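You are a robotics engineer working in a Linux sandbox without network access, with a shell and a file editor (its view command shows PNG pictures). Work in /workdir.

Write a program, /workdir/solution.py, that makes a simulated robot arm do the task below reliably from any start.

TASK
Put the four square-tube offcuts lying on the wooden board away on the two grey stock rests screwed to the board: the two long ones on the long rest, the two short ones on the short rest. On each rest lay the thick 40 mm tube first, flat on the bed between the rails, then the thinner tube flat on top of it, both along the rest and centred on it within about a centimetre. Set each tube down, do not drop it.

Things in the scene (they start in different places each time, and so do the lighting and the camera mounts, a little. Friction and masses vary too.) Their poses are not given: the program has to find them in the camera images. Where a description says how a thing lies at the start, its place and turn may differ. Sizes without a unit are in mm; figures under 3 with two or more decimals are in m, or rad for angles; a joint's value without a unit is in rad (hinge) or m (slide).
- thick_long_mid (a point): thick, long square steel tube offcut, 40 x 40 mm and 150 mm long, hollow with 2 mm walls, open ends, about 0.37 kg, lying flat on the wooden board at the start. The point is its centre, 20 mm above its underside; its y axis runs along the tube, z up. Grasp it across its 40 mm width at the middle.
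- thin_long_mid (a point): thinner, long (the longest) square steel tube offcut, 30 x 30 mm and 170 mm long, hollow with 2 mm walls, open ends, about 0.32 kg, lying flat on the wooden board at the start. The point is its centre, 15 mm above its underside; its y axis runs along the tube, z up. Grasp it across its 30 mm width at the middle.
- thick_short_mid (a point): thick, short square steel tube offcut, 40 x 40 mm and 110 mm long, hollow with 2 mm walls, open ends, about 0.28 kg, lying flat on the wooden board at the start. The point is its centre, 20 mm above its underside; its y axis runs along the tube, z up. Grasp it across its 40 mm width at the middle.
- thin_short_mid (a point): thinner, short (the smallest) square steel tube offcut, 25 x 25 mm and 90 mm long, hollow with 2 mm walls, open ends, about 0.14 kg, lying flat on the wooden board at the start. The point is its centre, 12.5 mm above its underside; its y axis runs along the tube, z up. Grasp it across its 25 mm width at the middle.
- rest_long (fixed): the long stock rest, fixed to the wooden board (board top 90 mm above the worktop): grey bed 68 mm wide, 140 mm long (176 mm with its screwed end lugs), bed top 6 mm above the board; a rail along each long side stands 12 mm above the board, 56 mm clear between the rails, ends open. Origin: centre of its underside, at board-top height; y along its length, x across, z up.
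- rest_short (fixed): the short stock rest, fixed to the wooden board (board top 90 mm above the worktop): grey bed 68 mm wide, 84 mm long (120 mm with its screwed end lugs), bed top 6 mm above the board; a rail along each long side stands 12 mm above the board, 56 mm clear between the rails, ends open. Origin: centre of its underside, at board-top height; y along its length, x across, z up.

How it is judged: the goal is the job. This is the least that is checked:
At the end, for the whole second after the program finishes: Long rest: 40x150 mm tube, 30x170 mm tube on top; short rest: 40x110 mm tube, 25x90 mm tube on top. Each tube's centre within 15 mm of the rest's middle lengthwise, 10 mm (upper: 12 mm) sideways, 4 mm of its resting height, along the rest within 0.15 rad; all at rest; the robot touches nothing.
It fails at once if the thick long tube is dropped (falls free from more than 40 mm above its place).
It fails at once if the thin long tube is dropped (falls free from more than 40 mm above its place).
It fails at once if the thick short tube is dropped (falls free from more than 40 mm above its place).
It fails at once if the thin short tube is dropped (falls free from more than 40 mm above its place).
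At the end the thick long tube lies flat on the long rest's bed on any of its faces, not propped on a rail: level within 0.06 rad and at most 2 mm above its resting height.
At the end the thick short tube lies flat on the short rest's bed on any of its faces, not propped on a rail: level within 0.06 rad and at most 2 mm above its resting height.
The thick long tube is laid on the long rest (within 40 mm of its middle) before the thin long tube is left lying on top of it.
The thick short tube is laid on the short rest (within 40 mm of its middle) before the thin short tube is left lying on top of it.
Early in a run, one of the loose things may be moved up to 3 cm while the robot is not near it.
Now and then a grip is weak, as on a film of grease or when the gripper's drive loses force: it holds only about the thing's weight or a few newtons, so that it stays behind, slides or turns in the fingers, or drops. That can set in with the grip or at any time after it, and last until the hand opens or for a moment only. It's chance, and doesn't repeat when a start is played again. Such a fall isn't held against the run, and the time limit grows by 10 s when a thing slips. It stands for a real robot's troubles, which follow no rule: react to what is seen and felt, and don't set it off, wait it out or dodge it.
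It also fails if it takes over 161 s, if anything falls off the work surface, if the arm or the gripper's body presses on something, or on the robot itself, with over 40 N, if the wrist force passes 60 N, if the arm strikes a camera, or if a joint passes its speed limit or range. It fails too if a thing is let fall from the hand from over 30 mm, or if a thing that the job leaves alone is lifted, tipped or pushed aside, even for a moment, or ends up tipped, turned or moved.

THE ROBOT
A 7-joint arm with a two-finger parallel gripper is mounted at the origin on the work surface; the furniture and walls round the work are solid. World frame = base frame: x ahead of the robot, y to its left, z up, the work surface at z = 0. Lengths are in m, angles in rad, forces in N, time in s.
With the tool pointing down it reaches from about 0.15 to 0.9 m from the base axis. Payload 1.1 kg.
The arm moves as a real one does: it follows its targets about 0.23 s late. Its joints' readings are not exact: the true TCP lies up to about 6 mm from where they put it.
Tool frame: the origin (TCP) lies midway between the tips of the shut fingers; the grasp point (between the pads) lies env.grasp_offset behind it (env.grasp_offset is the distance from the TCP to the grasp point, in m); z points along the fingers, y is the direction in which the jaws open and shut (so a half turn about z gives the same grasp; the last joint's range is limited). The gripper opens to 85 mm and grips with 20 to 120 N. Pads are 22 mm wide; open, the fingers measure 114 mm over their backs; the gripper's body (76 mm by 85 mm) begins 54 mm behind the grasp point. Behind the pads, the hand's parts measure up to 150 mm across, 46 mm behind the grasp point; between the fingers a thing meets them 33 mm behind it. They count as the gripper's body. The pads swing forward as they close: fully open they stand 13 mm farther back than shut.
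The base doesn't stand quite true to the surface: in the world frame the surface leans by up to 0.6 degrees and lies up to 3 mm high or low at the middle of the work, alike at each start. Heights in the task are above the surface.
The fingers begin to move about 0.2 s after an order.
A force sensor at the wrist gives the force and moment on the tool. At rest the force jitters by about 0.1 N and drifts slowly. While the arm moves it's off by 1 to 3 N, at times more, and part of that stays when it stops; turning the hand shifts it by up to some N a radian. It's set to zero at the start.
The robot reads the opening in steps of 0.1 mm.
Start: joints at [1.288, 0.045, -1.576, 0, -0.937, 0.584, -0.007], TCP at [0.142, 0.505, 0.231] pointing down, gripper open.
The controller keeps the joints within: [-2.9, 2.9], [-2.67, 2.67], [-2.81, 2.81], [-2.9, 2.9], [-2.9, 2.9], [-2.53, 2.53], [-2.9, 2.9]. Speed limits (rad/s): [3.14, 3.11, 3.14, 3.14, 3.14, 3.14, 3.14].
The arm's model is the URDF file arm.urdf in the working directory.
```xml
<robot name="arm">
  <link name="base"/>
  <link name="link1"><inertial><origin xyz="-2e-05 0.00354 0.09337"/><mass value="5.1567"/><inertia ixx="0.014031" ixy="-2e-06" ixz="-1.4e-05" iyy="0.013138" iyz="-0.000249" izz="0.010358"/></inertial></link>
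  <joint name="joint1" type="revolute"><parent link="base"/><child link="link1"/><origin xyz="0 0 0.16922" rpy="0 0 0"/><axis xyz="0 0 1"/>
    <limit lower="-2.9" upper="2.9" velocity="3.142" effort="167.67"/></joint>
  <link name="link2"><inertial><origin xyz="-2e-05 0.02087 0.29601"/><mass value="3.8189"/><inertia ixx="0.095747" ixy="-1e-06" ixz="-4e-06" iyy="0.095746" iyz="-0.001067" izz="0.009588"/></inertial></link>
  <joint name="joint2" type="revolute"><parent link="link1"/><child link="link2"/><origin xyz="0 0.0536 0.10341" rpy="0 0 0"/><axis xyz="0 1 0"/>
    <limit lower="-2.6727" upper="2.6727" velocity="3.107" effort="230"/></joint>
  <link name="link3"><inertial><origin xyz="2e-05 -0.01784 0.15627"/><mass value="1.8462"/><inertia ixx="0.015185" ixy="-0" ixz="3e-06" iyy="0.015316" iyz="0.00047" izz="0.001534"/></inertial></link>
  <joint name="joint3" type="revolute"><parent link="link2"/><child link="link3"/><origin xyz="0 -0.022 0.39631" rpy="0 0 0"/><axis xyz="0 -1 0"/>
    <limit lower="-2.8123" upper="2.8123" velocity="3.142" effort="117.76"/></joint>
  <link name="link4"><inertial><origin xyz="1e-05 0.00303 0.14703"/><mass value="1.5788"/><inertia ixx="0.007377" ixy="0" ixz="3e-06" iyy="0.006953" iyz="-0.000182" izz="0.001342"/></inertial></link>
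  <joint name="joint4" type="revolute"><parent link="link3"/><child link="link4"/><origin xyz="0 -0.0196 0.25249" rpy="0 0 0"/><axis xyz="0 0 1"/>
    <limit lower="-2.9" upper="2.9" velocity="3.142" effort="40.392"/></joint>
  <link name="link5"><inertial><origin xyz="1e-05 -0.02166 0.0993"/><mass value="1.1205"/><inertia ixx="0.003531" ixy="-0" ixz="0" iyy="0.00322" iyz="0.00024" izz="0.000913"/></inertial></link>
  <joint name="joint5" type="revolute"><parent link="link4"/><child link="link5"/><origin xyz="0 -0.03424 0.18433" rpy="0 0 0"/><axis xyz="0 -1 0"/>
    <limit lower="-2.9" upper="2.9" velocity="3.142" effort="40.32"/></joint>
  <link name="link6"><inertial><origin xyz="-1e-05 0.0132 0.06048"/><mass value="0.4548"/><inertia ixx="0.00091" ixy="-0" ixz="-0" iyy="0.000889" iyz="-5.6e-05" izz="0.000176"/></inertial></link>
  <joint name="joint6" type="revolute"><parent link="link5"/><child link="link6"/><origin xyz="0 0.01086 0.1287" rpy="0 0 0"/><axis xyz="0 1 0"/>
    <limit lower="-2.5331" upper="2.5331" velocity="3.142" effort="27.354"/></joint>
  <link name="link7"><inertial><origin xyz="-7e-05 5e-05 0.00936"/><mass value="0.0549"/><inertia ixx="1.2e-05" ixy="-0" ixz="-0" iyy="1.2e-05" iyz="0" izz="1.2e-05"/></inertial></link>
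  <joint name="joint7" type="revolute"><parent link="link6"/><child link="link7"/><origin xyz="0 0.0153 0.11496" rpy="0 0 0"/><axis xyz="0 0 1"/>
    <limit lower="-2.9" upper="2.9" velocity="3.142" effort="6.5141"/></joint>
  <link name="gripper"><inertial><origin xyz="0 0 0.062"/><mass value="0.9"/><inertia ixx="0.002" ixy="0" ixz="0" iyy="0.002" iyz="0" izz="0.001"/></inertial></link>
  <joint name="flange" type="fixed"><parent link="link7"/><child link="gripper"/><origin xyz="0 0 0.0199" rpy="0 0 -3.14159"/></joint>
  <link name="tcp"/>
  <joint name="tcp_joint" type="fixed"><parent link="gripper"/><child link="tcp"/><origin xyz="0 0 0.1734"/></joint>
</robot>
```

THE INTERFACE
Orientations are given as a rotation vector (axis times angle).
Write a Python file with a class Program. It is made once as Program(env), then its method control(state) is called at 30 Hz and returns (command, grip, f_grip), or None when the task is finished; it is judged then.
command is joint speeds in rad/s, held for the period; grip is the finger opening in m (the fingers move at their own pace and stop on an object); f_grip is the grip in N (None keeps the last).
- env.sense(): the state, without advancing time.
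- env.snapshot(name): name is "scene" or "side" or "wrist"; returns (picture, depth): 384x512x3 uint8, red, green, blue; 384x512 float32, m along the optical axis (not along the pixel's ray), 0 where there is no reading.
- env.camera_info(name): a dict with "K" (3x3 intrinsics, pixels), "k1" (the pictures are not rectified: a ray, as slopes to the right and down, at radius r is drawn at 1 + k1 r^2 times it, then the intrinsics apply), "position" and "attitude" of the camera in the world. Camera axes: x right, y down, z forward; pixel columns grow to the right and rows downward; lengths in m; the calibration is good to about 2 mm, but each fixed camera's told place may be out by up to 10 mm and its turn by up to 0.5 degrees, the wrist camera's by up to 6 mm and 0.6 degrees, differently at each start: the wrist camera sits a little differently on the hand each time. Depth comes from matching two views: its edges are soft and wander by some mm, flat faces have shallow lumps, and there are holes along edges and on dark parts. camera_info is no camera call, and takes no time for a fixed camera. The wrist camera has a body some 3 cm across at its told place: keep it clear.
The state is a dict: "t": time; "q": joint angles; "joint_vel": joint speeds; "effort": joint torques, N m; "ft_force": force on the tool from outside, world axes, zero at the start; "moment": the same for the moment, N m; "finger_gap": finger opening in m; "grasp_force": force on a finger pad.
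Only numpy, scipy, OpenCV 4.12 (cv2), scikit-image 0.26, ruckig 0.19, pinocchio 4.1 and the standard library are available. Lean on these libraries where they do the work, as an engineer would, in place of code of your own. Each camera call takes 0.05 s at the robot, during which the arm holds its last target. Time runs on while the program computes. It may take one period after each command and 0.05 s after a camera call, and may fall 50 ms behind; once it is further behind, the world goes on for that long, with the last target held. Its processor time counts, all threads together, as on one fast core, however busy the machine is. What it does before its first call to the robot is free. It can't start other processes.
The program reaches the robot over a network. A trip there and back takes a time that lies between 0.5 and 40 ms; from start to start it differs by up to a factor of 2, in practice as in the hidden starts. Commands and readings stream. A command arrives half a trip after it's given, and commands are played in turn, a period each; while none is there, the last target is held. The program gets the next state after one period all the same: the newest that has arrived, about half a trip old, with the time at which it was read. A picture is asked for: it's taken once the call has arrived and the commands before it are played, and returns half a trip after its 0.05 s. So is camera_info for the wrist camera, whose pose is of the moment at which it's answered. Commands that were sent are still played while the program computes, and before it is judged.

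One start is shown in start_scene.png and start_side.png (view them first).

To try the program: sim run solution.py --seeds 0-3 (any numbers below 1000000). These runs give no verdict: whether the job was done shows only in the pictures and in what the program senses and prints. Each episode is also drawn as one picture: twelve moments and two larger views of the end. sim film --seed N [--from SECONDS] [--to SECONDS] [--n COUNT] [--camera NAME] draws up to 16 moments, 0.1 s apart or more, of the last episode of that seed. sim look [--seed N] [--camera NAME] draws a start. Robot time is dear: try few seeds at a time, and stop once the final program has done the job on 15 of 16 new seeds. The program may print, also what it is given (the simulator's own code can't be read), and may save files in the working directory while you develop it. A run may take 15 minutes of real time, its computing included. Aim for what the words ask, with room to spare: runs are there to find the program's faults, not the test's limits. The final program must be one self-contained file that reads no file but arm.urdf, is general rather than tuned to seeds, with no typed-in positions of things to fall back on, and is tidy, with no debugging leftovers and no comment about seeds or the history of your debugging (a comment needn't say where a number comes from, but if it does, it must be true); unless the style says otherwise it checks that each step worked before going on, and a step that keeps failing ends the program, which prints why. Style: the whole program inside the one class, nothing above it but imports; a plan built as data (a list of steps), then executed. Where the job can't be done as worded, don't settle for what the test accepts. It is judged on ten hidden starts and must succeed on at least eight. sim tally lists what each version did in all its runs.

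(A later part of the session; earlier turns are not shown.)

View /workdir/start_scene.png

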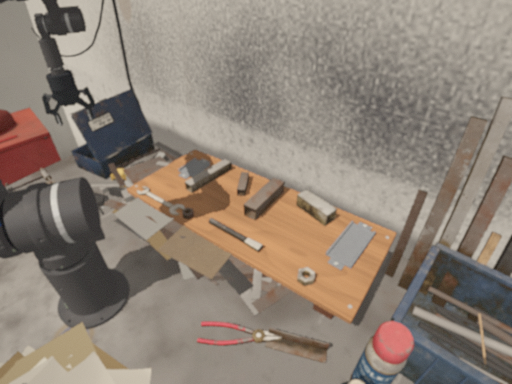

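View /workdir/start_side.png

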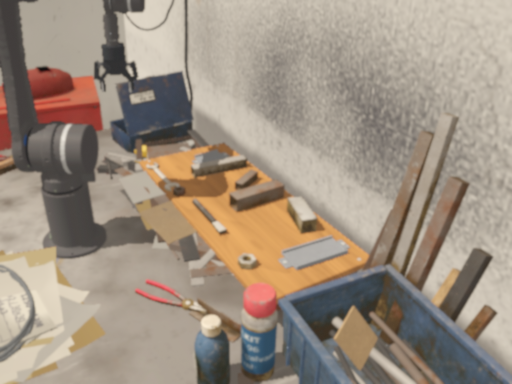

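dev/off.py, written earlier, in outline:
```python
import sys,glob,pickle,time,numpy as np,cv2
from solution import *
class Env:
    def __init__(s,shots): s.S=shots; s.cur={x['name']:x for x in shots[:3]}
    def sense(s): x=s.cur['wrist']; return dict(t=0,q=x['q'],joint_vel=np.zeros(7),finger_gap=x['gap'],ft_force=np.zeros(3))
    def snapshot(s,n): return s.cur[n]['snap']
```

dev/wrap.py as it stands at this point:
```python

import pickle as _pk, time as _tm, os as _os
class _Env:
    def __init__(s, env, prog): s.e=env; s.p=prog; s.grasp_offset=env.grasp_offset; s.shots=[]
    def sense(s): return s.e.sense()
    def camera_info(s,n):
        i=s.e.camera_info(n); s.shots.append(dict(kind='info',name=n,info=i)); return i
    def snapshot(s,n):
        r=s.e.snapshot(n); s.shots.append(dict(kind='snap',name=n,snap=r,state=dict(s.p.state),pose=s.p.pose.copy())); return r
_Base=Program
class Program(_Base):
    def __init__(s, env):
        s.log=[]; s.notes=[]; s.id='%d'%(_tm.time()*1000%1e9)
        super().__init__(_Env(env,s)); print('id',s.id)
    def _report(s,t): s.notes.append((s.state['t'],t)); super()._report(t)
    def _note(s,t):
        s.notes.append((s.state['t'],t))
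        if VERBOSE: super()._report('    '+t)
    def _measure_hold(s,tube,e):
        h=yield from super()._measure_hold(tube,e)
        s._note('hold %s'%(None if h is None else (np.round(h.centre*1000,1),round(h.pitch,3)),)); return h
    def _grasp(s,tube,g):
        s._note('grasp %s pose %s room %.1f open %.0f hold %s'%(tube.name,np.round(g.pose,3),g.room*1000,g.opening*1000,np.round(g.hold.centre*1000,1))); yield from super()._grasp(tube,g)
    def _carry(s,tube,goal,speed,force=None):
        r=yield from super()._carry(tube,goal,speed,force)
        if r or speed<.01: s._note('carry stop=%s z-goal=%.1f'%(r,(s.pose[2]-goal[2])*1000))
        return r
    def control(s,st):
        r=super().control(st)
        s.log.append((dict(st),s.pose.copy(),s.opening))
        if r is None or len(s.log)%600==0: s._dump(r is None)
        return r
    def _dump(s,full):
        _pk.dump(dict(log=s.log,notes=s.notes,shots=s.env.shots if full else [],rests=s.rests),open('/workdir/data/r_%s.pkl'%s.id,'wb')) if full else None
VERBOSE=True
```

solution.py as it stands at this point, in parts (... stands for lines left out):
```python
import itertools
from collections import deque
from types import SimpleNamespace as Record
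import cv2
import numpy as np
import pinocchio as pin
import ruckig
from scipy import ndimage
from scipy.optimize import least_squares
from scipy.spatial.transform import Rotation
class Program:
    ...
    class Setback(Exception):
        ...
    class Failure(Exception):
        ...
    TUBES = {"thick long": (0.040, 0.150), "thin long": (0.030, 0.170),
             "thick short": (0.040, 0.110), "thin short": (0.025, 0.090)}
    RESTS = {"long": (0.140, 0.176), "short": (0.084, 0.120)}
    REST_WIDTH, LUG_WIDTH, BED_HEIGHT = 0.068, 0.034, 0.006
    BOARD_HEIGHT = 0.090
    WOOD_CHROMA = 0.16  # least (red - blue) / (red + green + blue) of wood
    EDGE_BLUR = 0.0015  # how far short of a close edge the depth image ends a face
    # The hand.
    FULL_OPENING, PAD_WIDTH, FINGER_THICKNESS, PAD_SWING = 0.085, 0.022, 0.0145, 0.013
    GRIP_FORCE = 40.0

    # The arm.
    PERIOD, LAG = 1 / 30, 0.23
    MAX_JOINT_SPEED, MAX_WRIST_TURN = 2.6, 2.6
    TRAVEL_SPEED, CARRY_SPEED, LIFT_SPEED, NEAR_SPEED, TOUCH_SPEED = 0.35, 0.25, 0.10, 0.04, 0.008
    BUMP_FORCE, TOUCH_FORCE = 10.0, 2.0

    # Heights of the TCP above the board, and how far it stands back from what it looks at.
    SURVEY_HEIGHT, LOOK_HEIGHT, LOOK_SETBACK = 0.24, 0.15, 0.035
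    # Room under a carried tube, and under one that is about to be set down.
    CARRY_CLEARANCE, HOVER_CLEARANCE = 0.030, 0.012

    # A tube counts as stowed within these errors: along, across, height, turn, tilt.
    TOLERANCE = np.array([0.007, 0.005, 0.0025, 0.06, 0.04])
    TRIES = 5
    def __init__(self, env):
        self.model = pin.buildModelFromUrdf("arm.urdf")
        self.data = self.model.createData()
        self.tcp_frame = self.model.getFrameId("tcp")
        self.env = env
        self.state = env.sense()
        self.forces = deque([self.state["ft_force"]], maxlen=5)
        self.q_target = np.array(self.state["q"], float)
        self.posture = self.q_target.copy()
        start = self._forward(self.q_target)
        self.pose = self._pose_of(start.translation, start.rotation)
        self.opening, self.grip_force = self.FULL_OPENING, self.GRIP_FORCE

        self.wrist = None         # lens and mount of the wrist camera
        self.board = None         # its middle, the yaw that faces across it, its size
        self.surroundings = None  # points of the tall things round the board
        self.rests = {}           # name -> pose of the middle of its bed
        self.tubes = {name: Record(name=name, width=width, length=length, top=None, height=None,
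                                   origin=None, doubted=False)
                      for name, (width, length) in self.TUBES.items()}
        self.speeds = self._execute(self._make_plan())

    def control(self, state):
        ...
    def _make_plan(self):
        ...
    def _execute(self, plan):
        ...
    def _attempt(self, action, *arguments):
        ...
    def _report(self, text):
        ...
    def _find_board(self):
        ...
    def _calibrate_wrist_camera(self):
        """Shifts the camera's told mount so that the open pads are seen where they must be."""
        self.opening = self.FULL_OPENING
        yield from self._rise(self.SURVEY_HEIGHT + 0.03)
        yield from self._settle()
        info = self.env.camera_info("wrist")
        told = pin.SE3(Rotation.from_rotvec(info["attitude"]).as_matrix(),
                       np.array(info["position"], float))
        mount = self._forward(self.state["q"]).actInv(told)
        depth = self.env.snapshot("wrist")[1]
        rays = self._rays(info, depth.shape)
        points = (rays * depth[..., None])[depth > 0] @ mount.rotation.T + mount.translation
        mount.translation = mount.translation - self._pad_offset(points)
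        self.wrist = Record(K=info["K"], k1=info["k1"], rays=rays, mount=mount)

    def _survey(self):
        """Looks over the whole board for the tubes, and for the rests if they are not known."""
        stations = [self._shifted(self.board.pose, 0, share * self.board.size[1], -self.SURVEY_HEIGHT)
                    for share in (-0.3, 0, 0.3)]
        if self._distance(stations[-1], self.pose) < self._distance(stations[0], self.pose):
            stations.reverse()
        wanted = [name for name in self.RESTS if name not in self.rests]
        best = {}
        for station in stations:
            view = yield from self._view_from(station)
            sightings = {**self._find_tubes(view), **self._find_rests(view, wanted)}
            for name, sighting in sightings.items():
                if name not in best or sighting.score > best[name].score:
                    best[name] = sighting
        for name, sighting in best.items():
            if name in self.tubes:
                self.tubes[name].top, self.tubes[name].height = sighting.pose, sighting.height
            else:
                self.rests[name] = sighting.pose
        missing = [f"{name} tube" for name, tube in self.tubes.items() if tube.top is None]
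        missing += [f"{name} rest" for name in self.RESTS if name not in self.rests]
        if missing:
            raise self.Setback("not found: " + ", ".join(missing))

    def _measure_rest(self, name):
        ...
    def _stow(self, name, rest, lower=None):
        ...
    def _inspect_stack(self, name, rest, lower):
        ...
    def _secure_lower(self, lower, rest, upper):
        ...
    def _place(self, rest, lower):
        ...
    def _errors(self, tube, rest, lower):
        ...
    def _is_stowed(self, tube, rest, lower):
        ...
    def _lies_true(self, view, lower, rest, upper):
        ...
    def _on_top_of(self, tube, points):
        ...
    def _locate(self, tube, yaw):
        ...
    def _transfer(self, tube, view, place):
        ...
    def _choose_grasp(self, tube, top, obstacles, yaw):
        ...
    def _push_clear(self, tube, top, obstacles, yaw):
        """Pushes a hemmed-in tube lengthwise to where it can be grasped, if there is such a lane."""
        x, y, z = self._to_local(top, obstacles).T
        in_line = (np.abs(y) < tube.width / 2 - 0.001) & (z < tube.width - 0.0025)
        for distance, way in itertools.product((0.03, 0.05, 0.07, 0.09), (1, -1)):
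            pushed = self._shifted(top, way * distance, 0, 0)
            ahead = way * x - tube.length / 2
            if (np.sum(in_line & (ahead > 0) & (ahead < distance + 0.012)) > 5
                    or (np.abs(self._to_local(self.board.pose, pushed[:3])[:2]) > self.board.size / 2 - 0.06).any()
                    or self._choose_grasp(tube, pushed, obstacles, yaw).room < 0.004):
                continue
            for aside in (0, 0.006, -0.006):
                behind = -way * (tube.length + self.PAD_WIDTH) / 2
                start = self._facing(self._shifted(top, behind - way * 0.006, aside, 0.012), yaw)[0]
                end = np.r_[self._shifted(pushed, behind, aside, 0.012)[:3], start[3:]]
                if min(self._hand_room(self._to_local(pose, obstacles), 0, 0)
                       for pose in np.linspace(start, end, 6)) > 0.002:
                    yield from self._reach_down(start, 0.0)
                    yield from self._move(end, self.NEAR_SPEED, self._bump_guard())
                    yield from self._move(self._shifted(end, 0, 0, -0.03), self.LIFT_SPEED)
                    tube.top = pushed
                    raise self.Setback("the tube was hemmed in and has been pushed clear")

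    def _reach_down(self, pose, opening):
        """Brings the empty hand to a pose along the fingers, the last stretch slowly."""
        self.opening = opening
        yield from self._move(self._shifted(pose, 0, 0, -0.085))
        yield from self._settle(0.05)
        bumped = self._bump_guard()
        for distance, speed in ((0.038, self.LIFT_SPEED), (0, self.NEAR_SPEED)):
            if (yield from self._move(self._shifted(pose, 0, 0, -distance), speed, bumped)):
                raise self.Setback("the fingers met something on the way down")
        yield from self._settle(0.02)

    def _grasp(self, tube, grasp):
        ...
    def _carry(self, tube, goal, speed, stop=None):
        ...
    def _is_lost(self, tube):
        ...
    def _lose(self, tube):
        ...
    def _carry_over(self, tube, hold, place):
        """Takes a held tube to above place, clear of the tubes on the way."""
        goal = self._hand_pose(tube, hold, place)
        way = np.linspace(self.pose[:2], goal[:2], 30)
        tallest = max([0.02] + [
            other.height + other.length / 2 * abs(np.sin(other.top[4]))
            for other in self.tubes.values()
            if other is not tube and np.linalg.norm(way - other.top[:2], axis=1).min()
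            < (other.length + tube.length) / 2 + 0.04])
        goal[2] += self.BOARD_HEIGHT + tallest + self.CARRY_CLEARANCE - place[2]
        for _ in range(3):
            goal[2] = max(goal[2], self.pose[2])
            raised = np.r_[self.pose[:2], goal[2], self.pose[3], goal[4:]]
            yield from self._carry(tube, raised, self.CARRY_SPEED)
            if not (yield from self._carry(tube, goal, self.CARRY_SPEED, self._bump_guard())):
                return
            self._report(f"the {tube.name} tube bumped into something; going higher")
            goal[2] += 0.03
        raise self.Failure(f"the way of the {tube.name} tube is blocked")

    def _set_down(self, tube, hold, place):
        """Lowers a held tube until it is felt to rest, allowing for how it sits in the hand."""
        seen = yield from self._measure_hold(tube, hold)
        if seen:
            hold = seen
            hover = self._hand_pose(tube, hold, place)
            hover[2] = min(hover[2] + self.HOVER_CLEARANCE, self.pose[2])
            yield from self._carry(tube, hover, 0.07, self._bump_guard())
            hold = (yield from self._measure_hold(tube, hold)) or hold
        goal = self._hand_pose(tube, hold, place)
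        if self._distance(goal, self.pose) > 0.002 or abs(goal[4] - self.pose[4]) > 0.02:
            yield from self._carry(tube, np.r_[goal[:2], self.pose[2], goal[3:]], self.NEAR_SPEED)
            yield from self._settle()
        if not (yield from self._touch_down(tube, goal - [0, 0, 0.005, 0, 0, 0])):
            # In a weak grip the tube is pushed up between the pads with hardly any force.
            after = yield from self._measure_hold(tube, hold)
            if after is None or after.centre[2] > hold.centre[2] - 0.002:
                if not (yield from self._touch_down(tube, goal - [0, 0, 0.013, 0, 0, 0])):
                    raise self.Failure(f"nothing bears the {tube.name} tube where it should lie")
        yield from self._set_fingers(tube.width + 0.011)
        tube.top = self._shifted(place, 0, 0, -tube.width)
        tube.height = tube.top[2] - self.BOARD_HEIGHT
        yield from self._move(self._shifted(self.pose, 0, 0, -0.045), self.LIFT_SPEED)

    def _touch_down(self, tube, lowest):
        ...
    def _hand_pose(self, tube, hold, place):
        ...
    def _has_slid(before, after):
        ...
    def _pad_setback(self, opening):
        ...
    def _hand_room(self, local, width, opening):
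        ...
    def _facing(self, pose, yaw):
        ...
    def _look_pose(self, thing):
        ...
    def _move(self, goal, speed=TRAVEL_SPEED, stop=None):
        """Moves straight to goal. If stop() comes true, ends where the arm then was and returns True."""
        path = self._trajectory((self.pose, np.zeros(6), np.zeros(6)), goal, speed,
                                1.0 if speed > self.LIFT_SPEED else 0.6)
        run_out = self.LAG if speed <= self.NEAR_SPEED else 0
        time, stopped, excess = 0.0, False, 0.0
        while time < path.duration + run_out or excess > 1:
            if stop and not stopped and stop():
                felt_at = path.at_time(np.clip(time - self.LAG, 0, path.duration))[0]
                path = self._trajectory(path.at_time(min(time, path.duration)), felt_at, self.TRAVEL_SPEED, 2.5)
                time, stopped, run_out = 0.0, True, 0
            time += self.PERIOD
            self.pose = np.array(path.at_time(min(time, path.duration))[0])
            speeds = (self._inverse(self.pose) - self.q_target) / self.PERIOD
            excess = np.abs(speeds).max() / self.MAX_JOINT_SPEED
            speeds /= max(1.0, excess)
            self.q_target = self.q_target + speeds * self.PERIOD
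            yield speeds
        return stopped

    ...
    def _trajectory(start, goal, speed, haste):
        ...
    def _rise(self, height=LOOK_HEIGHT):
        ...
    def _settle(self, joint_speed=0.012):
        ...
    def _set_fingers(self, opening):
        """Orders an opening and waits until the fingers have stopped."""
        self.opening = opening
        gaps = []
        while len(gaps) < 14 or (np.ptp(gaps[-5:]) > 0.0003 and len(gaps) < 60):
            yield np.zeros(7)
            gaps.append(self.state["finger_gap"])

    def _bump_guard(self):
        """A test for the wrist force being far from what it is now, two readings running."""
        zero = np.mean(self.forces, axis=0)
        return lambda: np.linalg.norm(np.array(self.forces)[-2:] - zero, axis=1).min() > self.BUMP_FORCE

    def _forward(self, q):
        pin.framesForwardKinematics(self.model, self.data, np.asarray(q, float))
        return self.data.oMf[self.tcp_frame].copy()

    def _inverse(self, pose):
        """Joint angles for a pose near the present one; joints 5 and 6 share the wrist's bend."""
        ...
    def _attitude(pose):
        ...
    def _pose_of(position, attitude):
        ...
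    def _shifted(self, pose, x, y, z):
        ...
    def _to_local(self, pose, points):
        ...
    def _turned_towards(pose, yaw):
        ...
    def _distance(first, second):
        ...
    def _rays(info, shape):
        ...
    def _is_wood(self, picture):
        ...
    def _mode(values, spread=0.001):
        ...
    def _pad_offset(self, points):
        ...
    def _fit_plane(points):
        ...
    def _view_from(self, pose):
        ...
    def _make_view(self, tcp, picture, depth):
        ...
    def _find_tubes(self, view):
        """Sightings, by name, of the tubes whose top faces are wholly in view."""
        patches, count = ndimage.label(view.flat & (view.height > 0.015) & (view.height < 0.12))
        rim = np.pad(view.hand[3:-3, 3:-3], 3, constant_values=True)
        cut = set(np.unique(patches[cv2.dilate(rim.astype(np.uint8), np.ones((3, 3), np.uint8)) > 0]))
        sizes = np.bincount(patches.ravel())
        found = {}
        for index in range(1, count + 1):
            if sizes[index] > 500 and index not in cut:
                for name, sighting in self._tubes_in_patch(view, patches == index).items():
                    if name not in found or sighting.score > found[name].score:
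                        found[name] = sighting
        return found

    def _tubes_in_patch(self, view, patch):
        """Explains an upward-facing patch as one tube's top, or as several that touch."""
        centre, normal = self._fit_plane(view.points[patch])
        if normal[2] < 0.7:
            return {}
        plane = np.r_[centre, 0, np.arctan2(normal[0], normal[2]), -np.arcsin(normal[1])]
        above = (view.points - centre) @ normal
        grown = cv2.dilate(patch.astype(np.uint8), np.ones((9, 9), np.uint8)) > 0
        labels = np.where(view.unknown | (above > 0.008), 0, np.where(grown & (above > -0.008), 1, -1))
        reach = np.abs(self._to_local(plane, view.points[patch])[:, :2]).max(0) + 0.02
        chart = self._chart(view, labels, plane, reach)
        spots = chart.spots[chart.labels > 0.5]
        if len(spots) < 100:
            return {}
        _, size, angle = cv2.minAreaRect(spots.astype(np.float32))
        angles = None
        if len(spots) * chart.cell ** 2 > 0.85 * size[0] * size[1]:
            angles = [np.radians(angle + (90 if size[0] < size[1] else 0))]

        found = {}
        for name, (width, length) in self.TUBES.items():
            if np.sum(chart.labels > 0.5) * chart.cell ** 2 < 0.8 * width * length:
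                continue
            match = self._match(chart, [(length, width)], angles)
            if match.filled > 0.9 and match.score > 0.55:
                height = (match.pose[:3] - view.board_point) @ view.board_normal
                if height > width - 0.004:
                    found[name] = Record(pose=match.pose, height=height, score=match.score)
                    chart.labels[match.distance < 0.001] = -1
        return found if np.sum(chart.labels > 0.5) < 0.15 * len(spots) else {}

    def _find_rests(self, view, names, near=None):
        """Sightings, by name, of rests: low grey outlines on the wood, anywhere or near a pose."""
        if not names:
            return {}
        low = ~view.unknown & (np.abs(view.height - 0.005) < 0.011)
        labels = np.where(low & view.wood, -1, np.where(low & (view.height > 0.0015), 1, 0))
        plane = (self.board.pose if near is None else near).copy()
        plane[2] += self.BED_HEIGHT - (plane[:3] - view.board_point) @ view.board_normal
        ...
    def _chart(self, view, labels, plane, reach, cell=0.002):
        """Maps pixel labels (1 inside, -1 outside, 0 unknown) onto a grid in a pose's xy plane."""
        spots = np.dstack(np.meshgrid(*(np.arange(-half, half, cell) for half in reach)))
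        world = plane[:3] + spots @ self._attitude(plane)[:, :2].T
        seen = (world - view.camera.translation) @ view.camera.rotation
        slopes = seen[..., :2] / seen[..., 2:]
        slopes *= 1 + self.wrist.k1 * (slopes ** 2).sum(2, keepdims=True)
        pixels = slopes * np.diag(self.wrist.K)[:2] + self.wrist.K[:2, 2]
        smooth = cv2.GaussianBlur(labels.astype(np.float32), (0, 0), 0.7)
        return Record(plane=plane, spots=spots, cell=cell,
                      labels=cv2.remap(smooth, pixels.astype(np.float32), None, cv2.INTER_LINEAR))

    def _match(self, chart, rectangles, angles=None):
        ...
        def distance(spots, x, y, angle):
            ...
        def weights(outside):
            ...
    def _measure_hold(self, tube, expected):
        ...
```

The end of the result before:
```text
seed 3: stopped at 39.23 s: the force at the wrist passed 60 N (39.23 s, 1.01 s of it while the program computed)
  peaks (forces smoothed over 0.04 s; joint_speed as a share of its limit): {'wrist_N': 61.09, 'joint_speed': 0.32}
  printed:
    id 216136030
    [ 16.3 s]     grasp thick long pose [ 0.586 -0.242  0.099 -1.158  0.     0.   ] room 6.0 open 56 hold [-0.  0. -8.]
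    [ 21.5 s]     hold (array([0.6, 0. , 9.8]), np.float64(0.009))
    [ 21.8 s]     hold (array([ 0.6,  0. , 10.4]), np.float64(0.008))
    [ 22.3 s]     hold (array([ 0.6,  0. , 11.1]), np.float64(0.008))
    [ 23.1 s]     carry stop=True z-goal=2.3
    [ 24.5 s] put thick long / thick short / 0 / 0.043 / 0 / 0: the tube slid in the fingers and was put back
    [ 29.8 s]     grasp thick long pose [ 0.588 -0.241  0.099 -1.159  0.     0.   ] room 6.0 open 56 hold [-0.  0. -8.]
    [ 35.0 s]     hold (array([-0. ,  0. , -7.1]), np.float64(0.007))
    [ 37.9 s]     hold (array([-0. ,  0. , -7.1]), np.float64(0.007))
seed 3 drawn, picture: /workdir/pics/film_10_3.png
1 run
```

```bash
cd /workdir; python3 - <<'E'
s=open('solution.py').read()
s=s.replace("self._carry(tube, hover, 0.07, self._bump_guard())","self._carry(tube, hover, self.NEAR_SPEED, self._bump_guard())")
s=s.replace("BUMP_FORCE, TOUCH_FORCE = 10.0, 2.0","BUMP_FORCE, TOUCH_FORCE = 8.0, 2.0")
s=s.replace('''        run_out = self.LAG if speed <= self.NEAR_SPEED else 0
''','''        run_out = self.LAG if speed <= self.NEAR_SPEED else 0  # keep watch while the arm catches up
''')
open('solution.py','w').write(s)
E
cat >> dev/inject.py <<'E'
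    def _shove(s,name,side,dist):
        side,dist=float(side),float(dist); t=s.tubes[name]
        yield from s._locate(t,0.3); top=np.r_[t.top[:4],0,0]
        a=s._shifted(top,0,-side*(t.width/2+0.021),t.width-0.013)
        yield from s._reach_down(a,0.0)
        yield from s._move(s._shifted(a,0,side*(dist+0.008),0),0.03)
        yield from s._move(s._shifted(s.pose,0,-side*0.004,0),0.03)
        yield from s._rise()
        s._report('SHOVED %s'%name)
E
cat > dev/s1.py <<'E'
def SCENARIO(s,p):
    return p[:5]+[(s._put,('thick long','thick short','0','0.065','0','0')),(s._shove,('thick long','-1','0.025'))]+p[5:7]+[(s._put,('thin short','short','0.0','0.065','0','0')),(s._shove,('thin short','-1','0.018'))]+p[7:8]
E
cat solution.py dev/wrap.py dev/inject.py dev/s1.py > dev/d.py; sim run dev/d.py --seeds 3
```

```text
seed 3: stopped at 35.03 s: the force at the wrist passed 60 N (35.03 s, 0.91 s of it while the program computed)
  peaks (forces smoothed over 0.04 s; joint_speed as a share of its limit): {'wrist_N': 60.02, 'joint_speed': 0.32}
  printed:
    id 216229847
    [ 16.1 s]     grasp thick long pose [ 0.587 -0.242  0.099 -1.157  0.     0.   ] room 6.0 open 52 hold [-0.  0. -8.]
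    [ 21.3 s]     hold (array([-0.3,  0. , -7.1]), np.float64(0.007))
    [ 24.2 s]     hold (array([-0.3,  0. , -7.1]), np.float64(0.007))
    [ 26.5 s]     hold (array([-0.4,  0. , -7.2]), np.float64(0.008))
    [ 28.6 s]     carry stop=True z-goal=4.5
    [ 30.9 s] INJECTED thick long
seed 3 drawn, picture: /workdir/pics/film_11_3.png
1 run
```

```bash
cd /workdir; sim film --seed 3 --from 30 --to 35.1 --n 12 --camera wrist
```

View /workdir/pics/film_11_3.png

```text
picture: /workdir/pics/part_1_3.png
```

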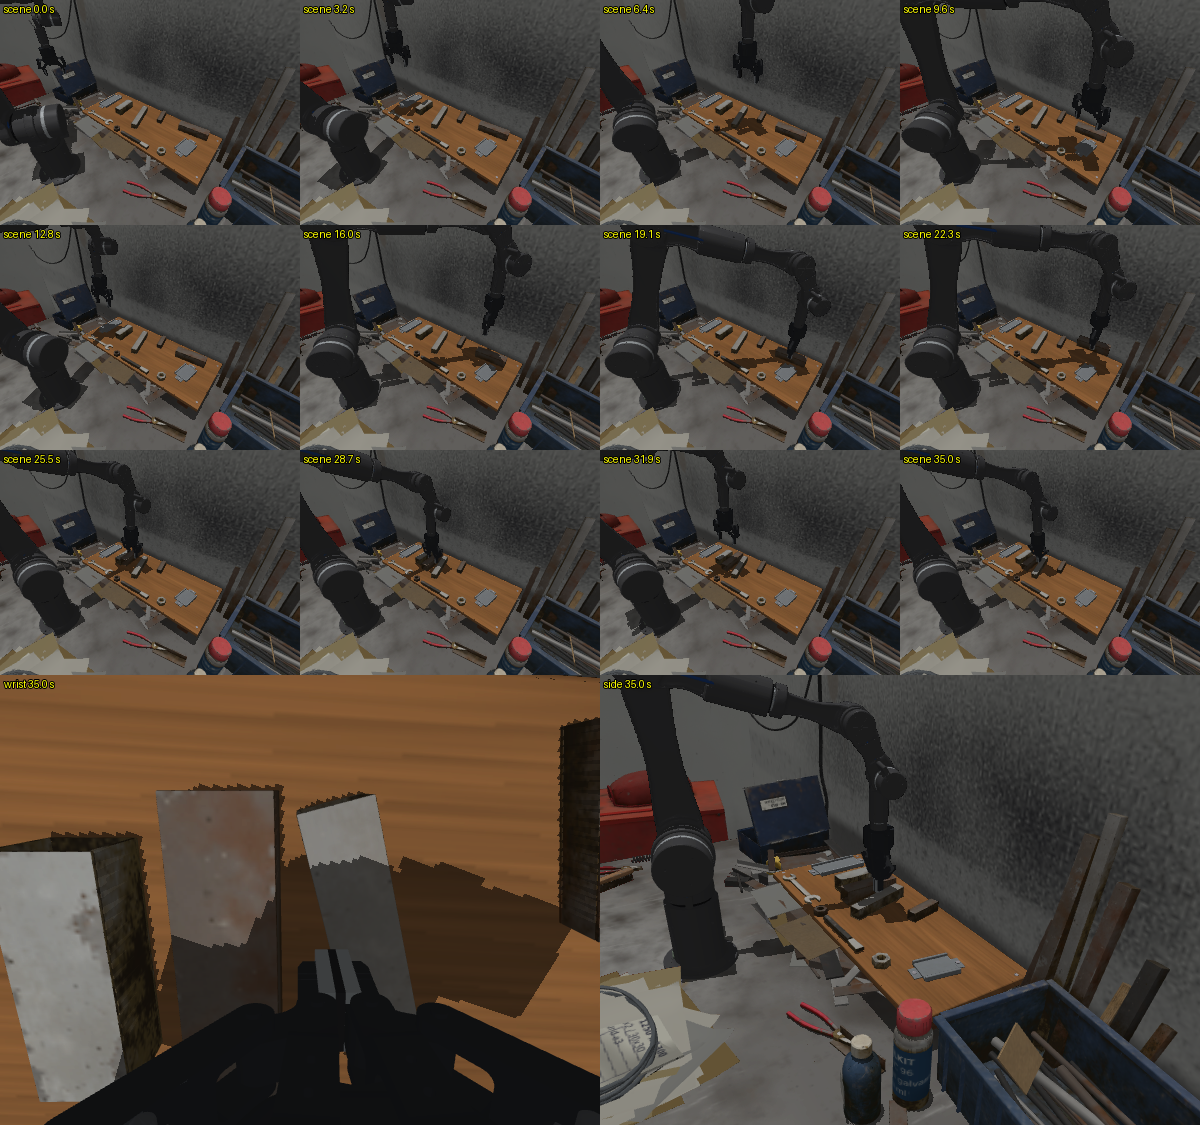

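```bash
cd /workdir; python3 - <<'E'
s=open('solution.py').read()
def rep(a,b):
    global s
    assert s.count(a)==1,(s.count(a),a)
    s=s.replace(a,b)
rep('''    TRAVEL_SPEED, CARRY_SPEED, LIFT_SPEED, NEAR_SPEED, TOUCH_SPEED = 0.35, 0.25, 0.10, 0.04, 0.008
    BUMP_FORCE, TOUCH_FORCE = 8.0, 2.0
''','''    TRAVEL_SPEED, CARRY_SPEED, LIFT_SPEED = 0.35, 0.25, 0.10
    LOWER_SPEED, REACH_SPEED, TOUCH_SPEED = 0.03, 0.02, 0.008  # slow enough to stop on contact
    BUMP_FORCE, TOUCH_FORCE = 6.0, 2.0
''')
rep("((0.038, self.LIFT_SPEED), (0, self.NEAR_SPEED))","((0.033, self.LIFT_SPEED), (0, self.REACH_SPEED))")
rep("self._carry(tube, goal, self.CARRY_SPEED, self._bump_guard())","self._carry(tube, goal, self.CARRY_SPEED, self._bump_guard(2))")
rep("self._move(end, self.NEAR_SPEED, self._bump_guard())","self._move(end, self.LOWER_SPEED, self._bump_guard(2))")
s=s.replace("self.NEAR_SPEED","self.LOWER_SPEED")
i=s.index("    def _bump_guard("); j=s.index("    def _forward(")
s=s[:i]+'''    def _bump_guard(self, allowance=1):
        """A test for the wrist force being far from what it is now."""
        zero = np.mean(self.forces, axis=0)
        return lambda: np.linalg.norm(self.state["ft_force"] - zero) > allowance * self.BUMP_FORCE

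'''+s[j:]
rep("felt_at, self.TRAVEL_SPEED, 2.5)","felt_at, self.TRAVEL_SPEED,\n                                        4.0 if speed <= self.LOWER_SPEED else 1.5)")
open('solution.py','w').write(s)
w=open('dev/wrap.py').read()
w=w.replace("if r is None or len(s.log)%600==0: s._dump(r is None)","if r is None: s._dump(True)")
open('dev/wrap.py','w').write(w)
E
cat >> dev/inject.py <<'E'
    def _poke(s,name):
        t=s.tubes[name]; yield from s._locate(t,0.3); n=len(s.log)
        try: yield from s._reach_down(s._shifted(np.r_[t.top[:4],0,0],0,0,0.02),0.0)
        except s.Setback as e: s._report(str(e))
        yield from s._settle(); yield from s._rise()
        s._report('POKE peak %.1f'%max(np.linalg.norm(l[0]['ft_force']) for l in s.log[n:]))
E
cat > dev/s1.py <<'E'
def SCENARIO(s,p):
    return p[:5]+[(s._poke,('thick long',)),(s._shove,('thick long','-1','0.046'))]+p[5:7]+[(s._put,('thin short','short','0.0','0.065','0','0')),(s._shove,('thin short','-1','0.018'))]+p[7:8]
E
cat solution.py dev/wrap.py dev/inject.py dev/s1.py > dev/d.py; sim run dev/d.py --seeds 0
```

```text
seed 0: ran (67.79 s, 2.07 s of it while the program computed)
  peaks (forces smoothed over 0.04 s; joint_speed as a share of its limit): {'wrist_N': 22.58, 'joint_speed': 0.32}
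  printed:
    id 216324014
    [ 18.1 s] the fingers met something on the way down
    [ 19.3 s] POKE peak 22.3
    [ 28.4 s] SHOVED thick long
    [ 36.5 s] stow thick long / long: the thick long tube cannot be found
    [ 43.9 s] stow thick long / long: the thick long tube cannot be found
    [ 51.4 s] stow thick long / long: the thick long tube cannot be found
    [ 58.9 s] stow thick long / long: the thick long tube cannot be found
    [ 66.3 s] stow thick long / long: the thick long tube cannot be found
    [ 66.3 s] giving up: 'stow thick long / long' failed 5 times
seed 0 drawn, picture: /workdir/pics/film_12_0.png
1 run
```

```bash
cd /workdir; cat > dev/rep.py <<'E'
from off import *
def load(id):
    d=pickle.load(open('data/r_%s.pkl'%id,'rb')); S=d['shots']
    info={}; 
    for s in S:
        if s['kind']=='info': info.setdefault(s['name'],s['info'])
    snaps=[s for s in S if s['kind']=='snap']
    e=Env([dict(name=s['name'],snap=s['snap'],info=info[s['name']],q=s['state']['q'],gap=s['state']['finger_gap']) for s in snaps[:3]])
    p=Program(e); list(p._find_board()); p.pose[2]=1; list(p._calibrate_wrist_camera()); p.rests=d['rests']
    return p,snaps[3:],d
def view(p,s): return p._make_view(p._forward(s['state']['q']),*s['snap'])
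def show(p,s):
    v=view(p,s); hc=cv2.applyColorMap((np.clip(v.height/0.08+.05,0,1)*255).astype(np.uint8),cv2.COLORMAP_TURBO); hc[~v.flat]=0
    return np.hstack([s['snap'][0][:,:,::-1],hc])
def at(S,t): return min(S,key=lambda s:abs(s['state']['t']-t))
if __name__=='__main__':
    p,S,d=load(sys.argv[1]); rows=[]
    for t in sys.argv[2:]:
        s=at(S,float(t)); v=view(p,s); rows.append(show(p,s)); print(s['state']['t'])
        om=p._match
        def m(c,r,a=None):
            x=om(c,r,a); print('   match',r,a is None,'score %.2f filled %.2f'%(x.score,x.filled),x.pose, np.sum(c.labels>.5)); return x
        p._match=m; print({k:(x.pose,round(x.height,4),round(x.score,2)) for k,x in p._find_tubes(v).items()}); p._match=om
    cv2.imwrite('pics/t.png',np.vstack(rows))
E
python3 dev/rep.py 216324014 29 36.4
```

View /workdir/pics/t.png

```text
29.2917
{}
36.5333
   match [(0.15, 0.04)] False score 0.76 filled 0.85 [ 0.4425  0.0051  0.12   -2.5238  0.009  -0.005 ] 1334
   match [(0.17, 0.03)] False score 0.97 filled 0.99 [ 0.4468  0.0082  0.12   -2.5185  0.009  -0.005 ] 1334
{'thin long': (array([ 0.4468,  0.0082,  0.12  , -2.5185,  0.009 , -0.005 ]), np.float64(0.03), 0.97)}
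```

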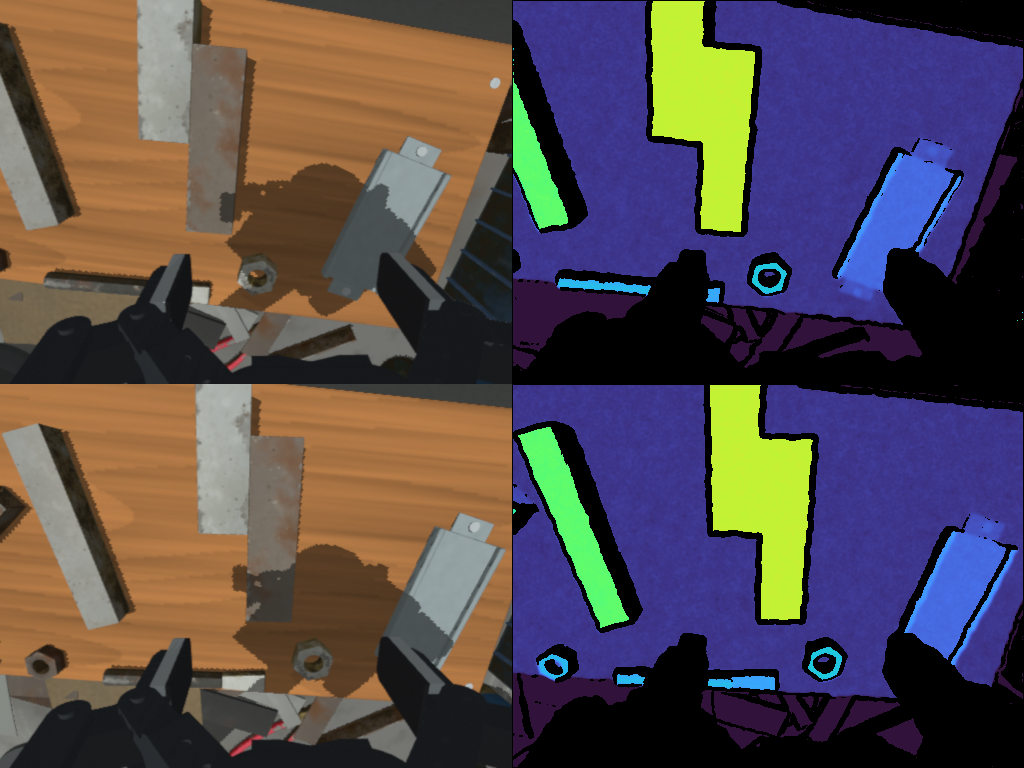

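```bash
cd /workdir; python3 - <<'E'
s=open('solution.py').read()
def rep(a,b):
    global s
    assert s.count(a)==1,(s.count(a),a)
    s=s.replace(a,b)
rep('''            if sizes[index] > 500 and index not in cut:
                for name, sighting in self._tubes_in_patch(view, patches == index).items():''','''            if sizes[index] > 500:
                for name, sighting in self._tubes_in_patch(view, patches == index, index in cut).items():''')
rep('''    def _tubes_in_patch(self, view, patch):
        """Explains an upward-facing patch as one tube's top, or as several that touch."""''','''    def _tubes_in_patch(self, view, patch, cut):
        """Explains an upward-facing patch as one tube's top, or as several that touch.

        If the patch is cut by the picture's edge or the hand, both ends of a tube have to be seen.
        """''')
rep('''        if normal[2] < 0.7:
            return {}''','''        if normal[2] < 0.7 or not self._is_over_board(centre):
            return {}''')
rep('''            if match.filled > 0.9 and match.score > 0.55:
                height = (match.pose[:3] - view.board_point) @ view.board_normal
                if height > width - 0.004:
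                    found[name] = Record(pose=match.pose, height=height, score=match.score)
                    chart.labels[match.distance < 0.001] = -1
        return found if np.sum(chart.labels > 0.5) < 0.15 * len(spots) else {}
''','''            height = (match.pose[:3] - view.board_point) @ view.board_normal
            x, y, _ = np.moveaxis(self._to_local(match.pose, chart.world), 2, 0)
            ends = [chart.labels[(np.abs(x - way * (length / 2 + 0.006)) < 0.003) & (np.abs(y) < width / 2)]
                    for way in (1, -1)]
            if cut and not all(end.sum() < -0.5 * end.size for end in ends):
                continue
            if match.filled > 0.9 and match.score > 0.55 and height > width - 0.004:
                found[name] = Record(pose=match.pose, height=height, score=match.score)
                chart.labels[match.distance < 0.001] = -1
        return found if cut or np.sum(chart.labels > 0.5) < 0.15 * len(spots) else {}

    def _is_over_board(self, point, margin=0.0):
        return (np.abs(self._to_local(self.board.pose, point)[:2]) < self.board.size / 2 - margin).all()
''')
rep("or (np.abs(self._to_local(self.board.pose, pushed[:3])[:2]) > self.board.size / 2 - 0.06).any()","or not self._is_over_board(pushed[:3], 0.06)")
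rep("Record(plane=plane, spots=spots, cell=cell,","Record(plane=plane, spots=spots, world=world, cell=cell,")
open('solution.py','w').write(s)
E
cat > dev/all.py <<'E'
from rep import *
for id in sys.argv[1:]:
    p,S,d=load(id); print(id)
    for s in S:
        if s['state']['finger_gap']>0.08:
            v=view(p,s); t=time.time(); T=p._find_tubes(v)
            print(' %.1f (%.2fs)'%(s['state']['t'],time.time()-t),' | '.join('%s %.3f %.3f h%.0f s%.2f'%(k,*x.pose[:2],x.height*1000,x.score) for k,x in sorted(T.items())))
E
OMP_NUM_THREADS=1 python3 dev/all.py 216324014 215826971 215826977 215827046
```

```text
216324014
 3.9 (0.04s) thin long 0.443 0.014 h30 s0.98 | thin short 0.412 0.097 h25 s0.99
 5.8 (0.07s) thick long 0.527 -0.190 h40 s0.98 | thick short 0.549 -0.093 h40 s0.99 | thin long 0.446 0.011 h30 s0.98 | thin short 0.413 0.094 h25 s0.99
 7.8 (0.13s) thick long 0.529 -0.193 h40 s0.98 | thick short 0.551 -0.096 h40 s0.99
 10.7 (0.02s) 
 13.5 (0.06s) 
 14.9 (0.09s) thick long 0.528 -0.193 h40 s0.99
 20.2 (0.09s) thick long 0.528 -0.193 h40 s0.99
 29.3 (0.25s) thick long 0.511 -0.148 h40 s0.76
 30.7 (0.41s) thick long 0.512 -0.149 h40 s0.75 | thick short 0.551 -0.093 h40 s0.96
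 32.5 (0.33s) thick long 0.510 -0.145 h40 s0.74 | thick short 0.549 -0.089 h40 s0.95 | thin long 0.446 0.011 h30 s0.99 | thin short 0.413 0.094 h25 s0.99
 34.5 (0.06s) thin long 0.443 0.014 h30 s0.99 | thin short 0.412 0.098 h25 s0.99
 36.5 (0.27s) thick long 0.510 -0.147 h40 s0.76 | thin long 0.447 0.008 h30 s0.97
 36.8 (0.20s) thick long 0.511 -0.148 h40 s0.76 | thin long 0.447 0.008 h30 s0.96
 38.3 (0.21s) thick long 0.512 -0.149 h40 s0.76 | thick short 0.551 -0.093 h40 s0.96
 40.1 (0.15s) thick long 0.510 -0.145 h40 s0.74 | thick short 0.549 -0.089 h40 s0.94 | thin long 0.446 0.011 h30 s0.98 | thin short 0.413 0.094 h25 s0.99
 41.9 (0.04s) thin long 0.443 0.014 h30 s0.98 | thin short 0.412 0.097 h25 s0.99
 43.9 (0.20s) thick long 0.510 -0.148 h40 s0.76 | thin long 0.447 0.008 h30 s0.97
 44.2 (0.20s) thick long 0.510 -0.148 h40 s0.76 | thin long 0.447 0.008 h30 s0.96
 45.7 (0.27s) thick long 0.512 -0.149 h40 s0.76 | thick short 0.551 -0.093 h40 s0.96
 47.6 (0.14s) thick long 0.510 -0.145 h40 s0.73 | thick short 0.549 -0.089 h40 s0.95 | thin long 0.446 0.011 h30 s0.98 | thin short 0.413 0.094 h25 s0.98
 49.4 (0.04s) thin long 0.443 0.014 h30 s0.98 | thin short 0.412 0.097 h25 s0.99
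 51.4 (0.20s) thick long 0.510 -0.148 h40 s0.76 | thin long 0.447 0.008 h30 s0.97
 51.7 (0.21s) thick long 0.510 -0.148 h40 s0.76 | thin long 0.447 0.008 h30 s0.96
 53.2 (0.31s) thick long 0.512 -0.149 h40 s0.76 | thick short 0.551 -0.093 h40 s0.95
 55.0 (0.19s) thick long 0.511 -0.146 h40 s0.74 | thick short 0.549 -0.089 h40 s0.94 | thin long 0.446 0.011 h30 s0.99 | thin short 0.413 0.094 h25 s0.99
 56.9 (0.05s) thin long 0.443 0.014 h30 s0.98 | thin short 0.412 0.097 h25 s0.99
 58.9 (0.21s) thick long 0.511 -0.147 h40 s0.76 | thin long 0.447 0.008 h30 s0.97
 59.2 (0.22s) thick long 0.510 -0.148 h40 s0.76 | thin long 0.447 0.008 h30 s0.96
 60.6 (0.24s) thick long 0.512 -0.149 h40 s0.76 | thick short 0.551 -0.093 h40 s0.96
 62.4 (0.17s) thick long 0.511 -0.145 h40 s0.74 | thick short 0.549 -0.089 h40 s0.95 | thin long 0.446 0.011 h30 s0.99 | thin short 0.413 0.094 h25 s0.99
 64.3 (0.04s) thin long 0.443 0.014 h30 s0.99 | thin short 0.412 0.098 h25 s0.99
 66.3 (0.26s) thick long 0.510 -0.148 h40 s0.76 | thin long 0.447 0.008 h30 s0.97
215826971
 3.8 (0.09s) thick short 0.363 0.229 h40 s0.98 | thin short 0.450 -0.005 h25 s0.99
 5.9 (0.18s) thick long 0.523 -0.068 h40 s0.98 | thin short 0.453 -0.007 h25 s0.99
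 7.9 (0.05s) thick long 0.525 -0.069 h40 s0.97 | thin long 0.554 -0.299 h30 s0.97
 9.7 (0.21s) 
 11.7 (0.04s) thick short 0.364 0.228 h40 s0.97 | thin short 0.450 -0.006 h25 s0.99
 13.6 (0.08s) thick long 0.522 -0.069 h40 s0.99 | thin short 0.452 -0.008 h25 s1.00
 27.4 (0.05s) thick long 0.440 0.151 h46 s0.99 | thick short 0.363 0.228 h40 s0.97 | thin short 0.450 -0.006 h25 s0.99
 28.8 (0.07s) thick short 0.362 0.229 h40 s0.99
 43.3 (0.10s) thick short 0.463 -0.194 h46 s0.99
 44.9 (0.07s) thin short 0.451 -0.008 h25 s0.99
 53.6 (0.06s) thin short 0.459 -0.015 h25 s0.99
 66.5 (0.11s) thin short 0.464 -0.194 h71 s0.99
 68.3 (0.05s) thin long 0.553 -0.299 h30 s0.99 | thin short 0.465 -0.195 h71 s1.00
 82.8 (0.02s) thin long 0.440 0.151 h76 s0.99
 83.4 (0.02s) thin long 0.440 0.151 h76 s0.99
 85.4 (0.02s) thin short 0.464 -0.194 h71 s0.99
215826977
 3.9 (0.08s) thick short 0.411 0.133 h40 s0.99 | thin long 0.441 0.009 h30 s0.98
 6.0 (0.14s) thick short 0.415 0.129 h40 s0.99 | thin long 0.445 0.006 h30 s0.99 | thin short 0.546 -0.060 h25 s0.99
 8.0 (0.17s) thick long 0.586 -0.243 h40 s0.97 | thin short 0.549 -0.063 h25 s0.98
 9.7 (0.09s) 
 12.4 (0.04s) thick short 0.409 0.133 h40 s0.99
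 14.9 (0.05s) thick long 0.586 -0.242 h40 s0.99 | thin short 0.551 -0.062 h25 s0.78
 29.8 (0.06s) thick long 0.386 0.268 h46 s0.99 | thick short 0.409 0.133 h40 s0.99
 31.3 (0.11s) thick long 0.388 0.265 h46 s0.98 | thick short 0.411 0.131 h40 s0.99 | thin long 0.442 0.008 h30 s0.97
 42.9 (0.11s) thick long 0.388 0.265 h46 s0.95 | thick short 0.413 0.133 h40 s0.99 | thin long 0.442 0.008 h30 s0.97
 57.7 (0.06s) thick short 0.508 -0.291 h46 s0.99
 59.4 (0.07s) thin long 0.445 0.005 h30 s0.85 | thin short 0.546 -0.060 h25 s0.99
 72.6 (0.04s) thin short 0.508 -0.291 h71 s0.99
 74.5 (0.04s) thin long 0.444 0.006 h30 s0.99
 88.0 (0.03s) thin long 0.385 0.267 h76 s0.98
 88.5 (0.03s) thin long 0.385 0.267 h76 s0.99
 91.2 (0.04s) thin short 0.508 -0.291 h71 s0.99
215827046
 3.8 (0.07s) thick long 0.455 0.129 h40 s0.99 | thin long 0.435 -0.016 h30 s0.98
 5.8 (0.10s) thick long 0.449 0.141 h40 s0.99 | thick short 0.459 -0.148 h40 s0.98 | thin long 0.437 -0.018 h30 s0.99 | thin short 0.545 -0.208 h25 s0.97
 7.8 (0.13s) thick short 0.459 -0.152 h40 s0.99 | thin short 0.546 -0.211 h25 s0.99
 10.5 (0.04s) thick long 0.446 0.144 h40 s0.95
 13.2 (0.08s) thin short 0.547 -0.211 h25 s0.99
 15.4 (0.05s) thick long 0.447 0.143 h40 s0.99 | thin long 0.434 -0.017 h30 s0.86
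 23.7 (0.07s) thick long 0.447 0.142 h40 s0.98
 31.6 (0.07s) thick long 0.449 0.143 h40 s0.98
 46.3 (0.10s) thick long 0.571 -0.321 h46 s0.99 | thin short 0.547 -0.211 h25 s0.99
 48.0 (0.13s) thick short 0.459 -0.151 h40 s0.99 | thin long 0.438 -0.021 h30 s0.97
 62.1 (0.02s) thick short 0.387 0.215 h46 s0.99
 64.5 (0.12s) thick long 0.570 -0.319 h46 s0.95 | thin short 0.545 -0.210 h25 s0.97
 78.5 (0.02s) thin short 0.387 0.215 h71 s0.99
 80.4 (0.02s) thin long 0.437 -0.019 h30 s0.98
 93.9 (0.02s) thin long 0.570 -0.321 h76 s0.99
 94.4 (0.02s) thin long 0.570 -0.321 h76 s0.99
 97.0 (0.02s) thin short 0.387 0.215 h71 s0.99
```

```bash
cd /workdir; python3 - <<'E'
s=open('solution.py').read()
def rep(a,b):
    global s
    assert s.count(a)==1,(s.count(a),a)
    s=s.replace(a,b)
rep('''        stations = [self._shifted(self.board.pose, 0, share * self.board.size[1], -self.SURVEY_HEIGHT)
''','''        lane = next(self.survey_lanes)
        stations = [self._shifted(self.board.pose, lane, share * self.board.size[1], -self.SURVEY_HEIGHT)
''')
rep("= 0.24, 0.15, 0.035","= 0.27, 0.15, 0.035")
rep("self._rise(self.SURVEY_HEIGHT + 0.03)","self._rise(self.SURVEY_HEIGHT)")
rep('''        self.speeds = self._execute''','''        self.survey_lanes = itertools.cycle((0.01, 0.04, -0.03))  # each search looks from a new line
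        self.speeds = self._execute''')
open('solution.py','w').write(s)
E
cat > dev/s1.py <<'E'
def SCENARIO(s,p):
    return p[:5]+[(s._shove,('thick long','-1','0.046'))]+p[5:7]+[(s._put,('thin short','short','0.0','0.065','0','0')),(s._shove,('thin short','-1','0.018'))]+p[7:8]
E
cat solution.py dev/wrap.py dev/inject.py dev/s1.py > dev/d.py; sim run dev/d.py --seeds 0
```

```text
seed 0: ran (112.9 s, 2.55 s of it while the program computed)
  peaks (forces smoothed over 0.04 s; joint_speed as a share of its limit): {'wrist_N': 25.29, 'joint_speed': 0.32}
  printed:
    id 216490098
    [ 23.6 s] SHOVED thick long
    [ 25.9 s]     grasp thick long pose [ 0.501 -0.152  0.1    0.395  0.     0.   ] room 4.4 open 52 hold [10.5  0.  -8. ]
    [ 31.9 s]     hold (array([10.6,  0. , -6.9]), np.float64(-0.004))
    [ 34.2 s]     hold (array([10.5,  0. , -6.9]), np.float64(-0.004))
    [ 36.8 s]     hold (array([10.7,  0. , -6.5]), np.float64(0.002))
    [ 38.8 s]     carry stop=True z-goal=4.3
    [ 41.4 s] the thick long tube is in place: +0.3 mm along, +0.1 mm across, +0.1 mm high, turned +0.000, tilted 0.014
    [ 43.1 s]     grasp thick short pose [ 0.548 -0.088  0.101  0.35   0.     0.   ] room 6.0 open 60 hold [-0.  0. -8.]
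    [ 49.0 s]     hold (array([-0.3,  0. , -7.1]), np.float64(-0.005))
    [ 51.9 s]     hold (array([-0.3,  0. , -7.1]), np.float64(-0.005))
    [ 54.1 s]     hold (array([-0.2,  0. , -7.1]), np.float64(-0.006))
    [ 56.2 s]     carry stop=True z-goal=4.4
    [ 58.7 s] the thick short tube is in place: +0.9 mm along, -1.8 mm across, +0.1 mm high, turned +0.002, tilted 0.016
    [ 60.5 s]     grasp thin short pose [ 0.413  0.095  0.097 -0.464  0.     0.   ] room 6.0 open 45 hold [-0.   0.  -5.1]
    [ 66.3 s]     hold (array([-0.3,  0. , -4.5]), np.float64(0.007))
    [ 68.8 s]     hold (array([-0.3,  0. , -4.5]), np.float64(0.005))
    [ 71.7 s]     hold (array([-0.4,  0. , -4.4]), np.float64(0.001))
    [ 73.7 s]     carry stop=True z-goal=4.3
    [ 76.0 s] INJECTED thin short
    [ 84.3 s] SHOVED thin short
    [ 95.7 s] stow thin short / short / thick short: the tube was hemmed in and has been pushed clear
    [ 97.9 s]     grasp thin short pose [0.329 0.203 0.098 0.393 0.    0.   ] room 6.0 open 45 hold [19.8  0.  -5.1]
    [103.8 s]     hold (array([20. ,  0. , -4.1]), np.float64(-0.004))
    [105.5 s]     hold (array([20.1,  0. , -4.1]), np.float64(-0.005))
    [107.0 s]     hold (array([20. ,  0. , -4.1]), np.float64(-0.004))
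    [109.0 s]     carry stop=True z-goal=4.5
    [111.4 s] the thin short tube is in place: +1.0 mm along, -0.9 mm across, +0.1 mm high, turned -0.054, tilted 0.017
    [111.4 s] done: all four tubes are stowed
seed 0 drawn, picture: /workdir/pics/film_13_0.png
1 run
```

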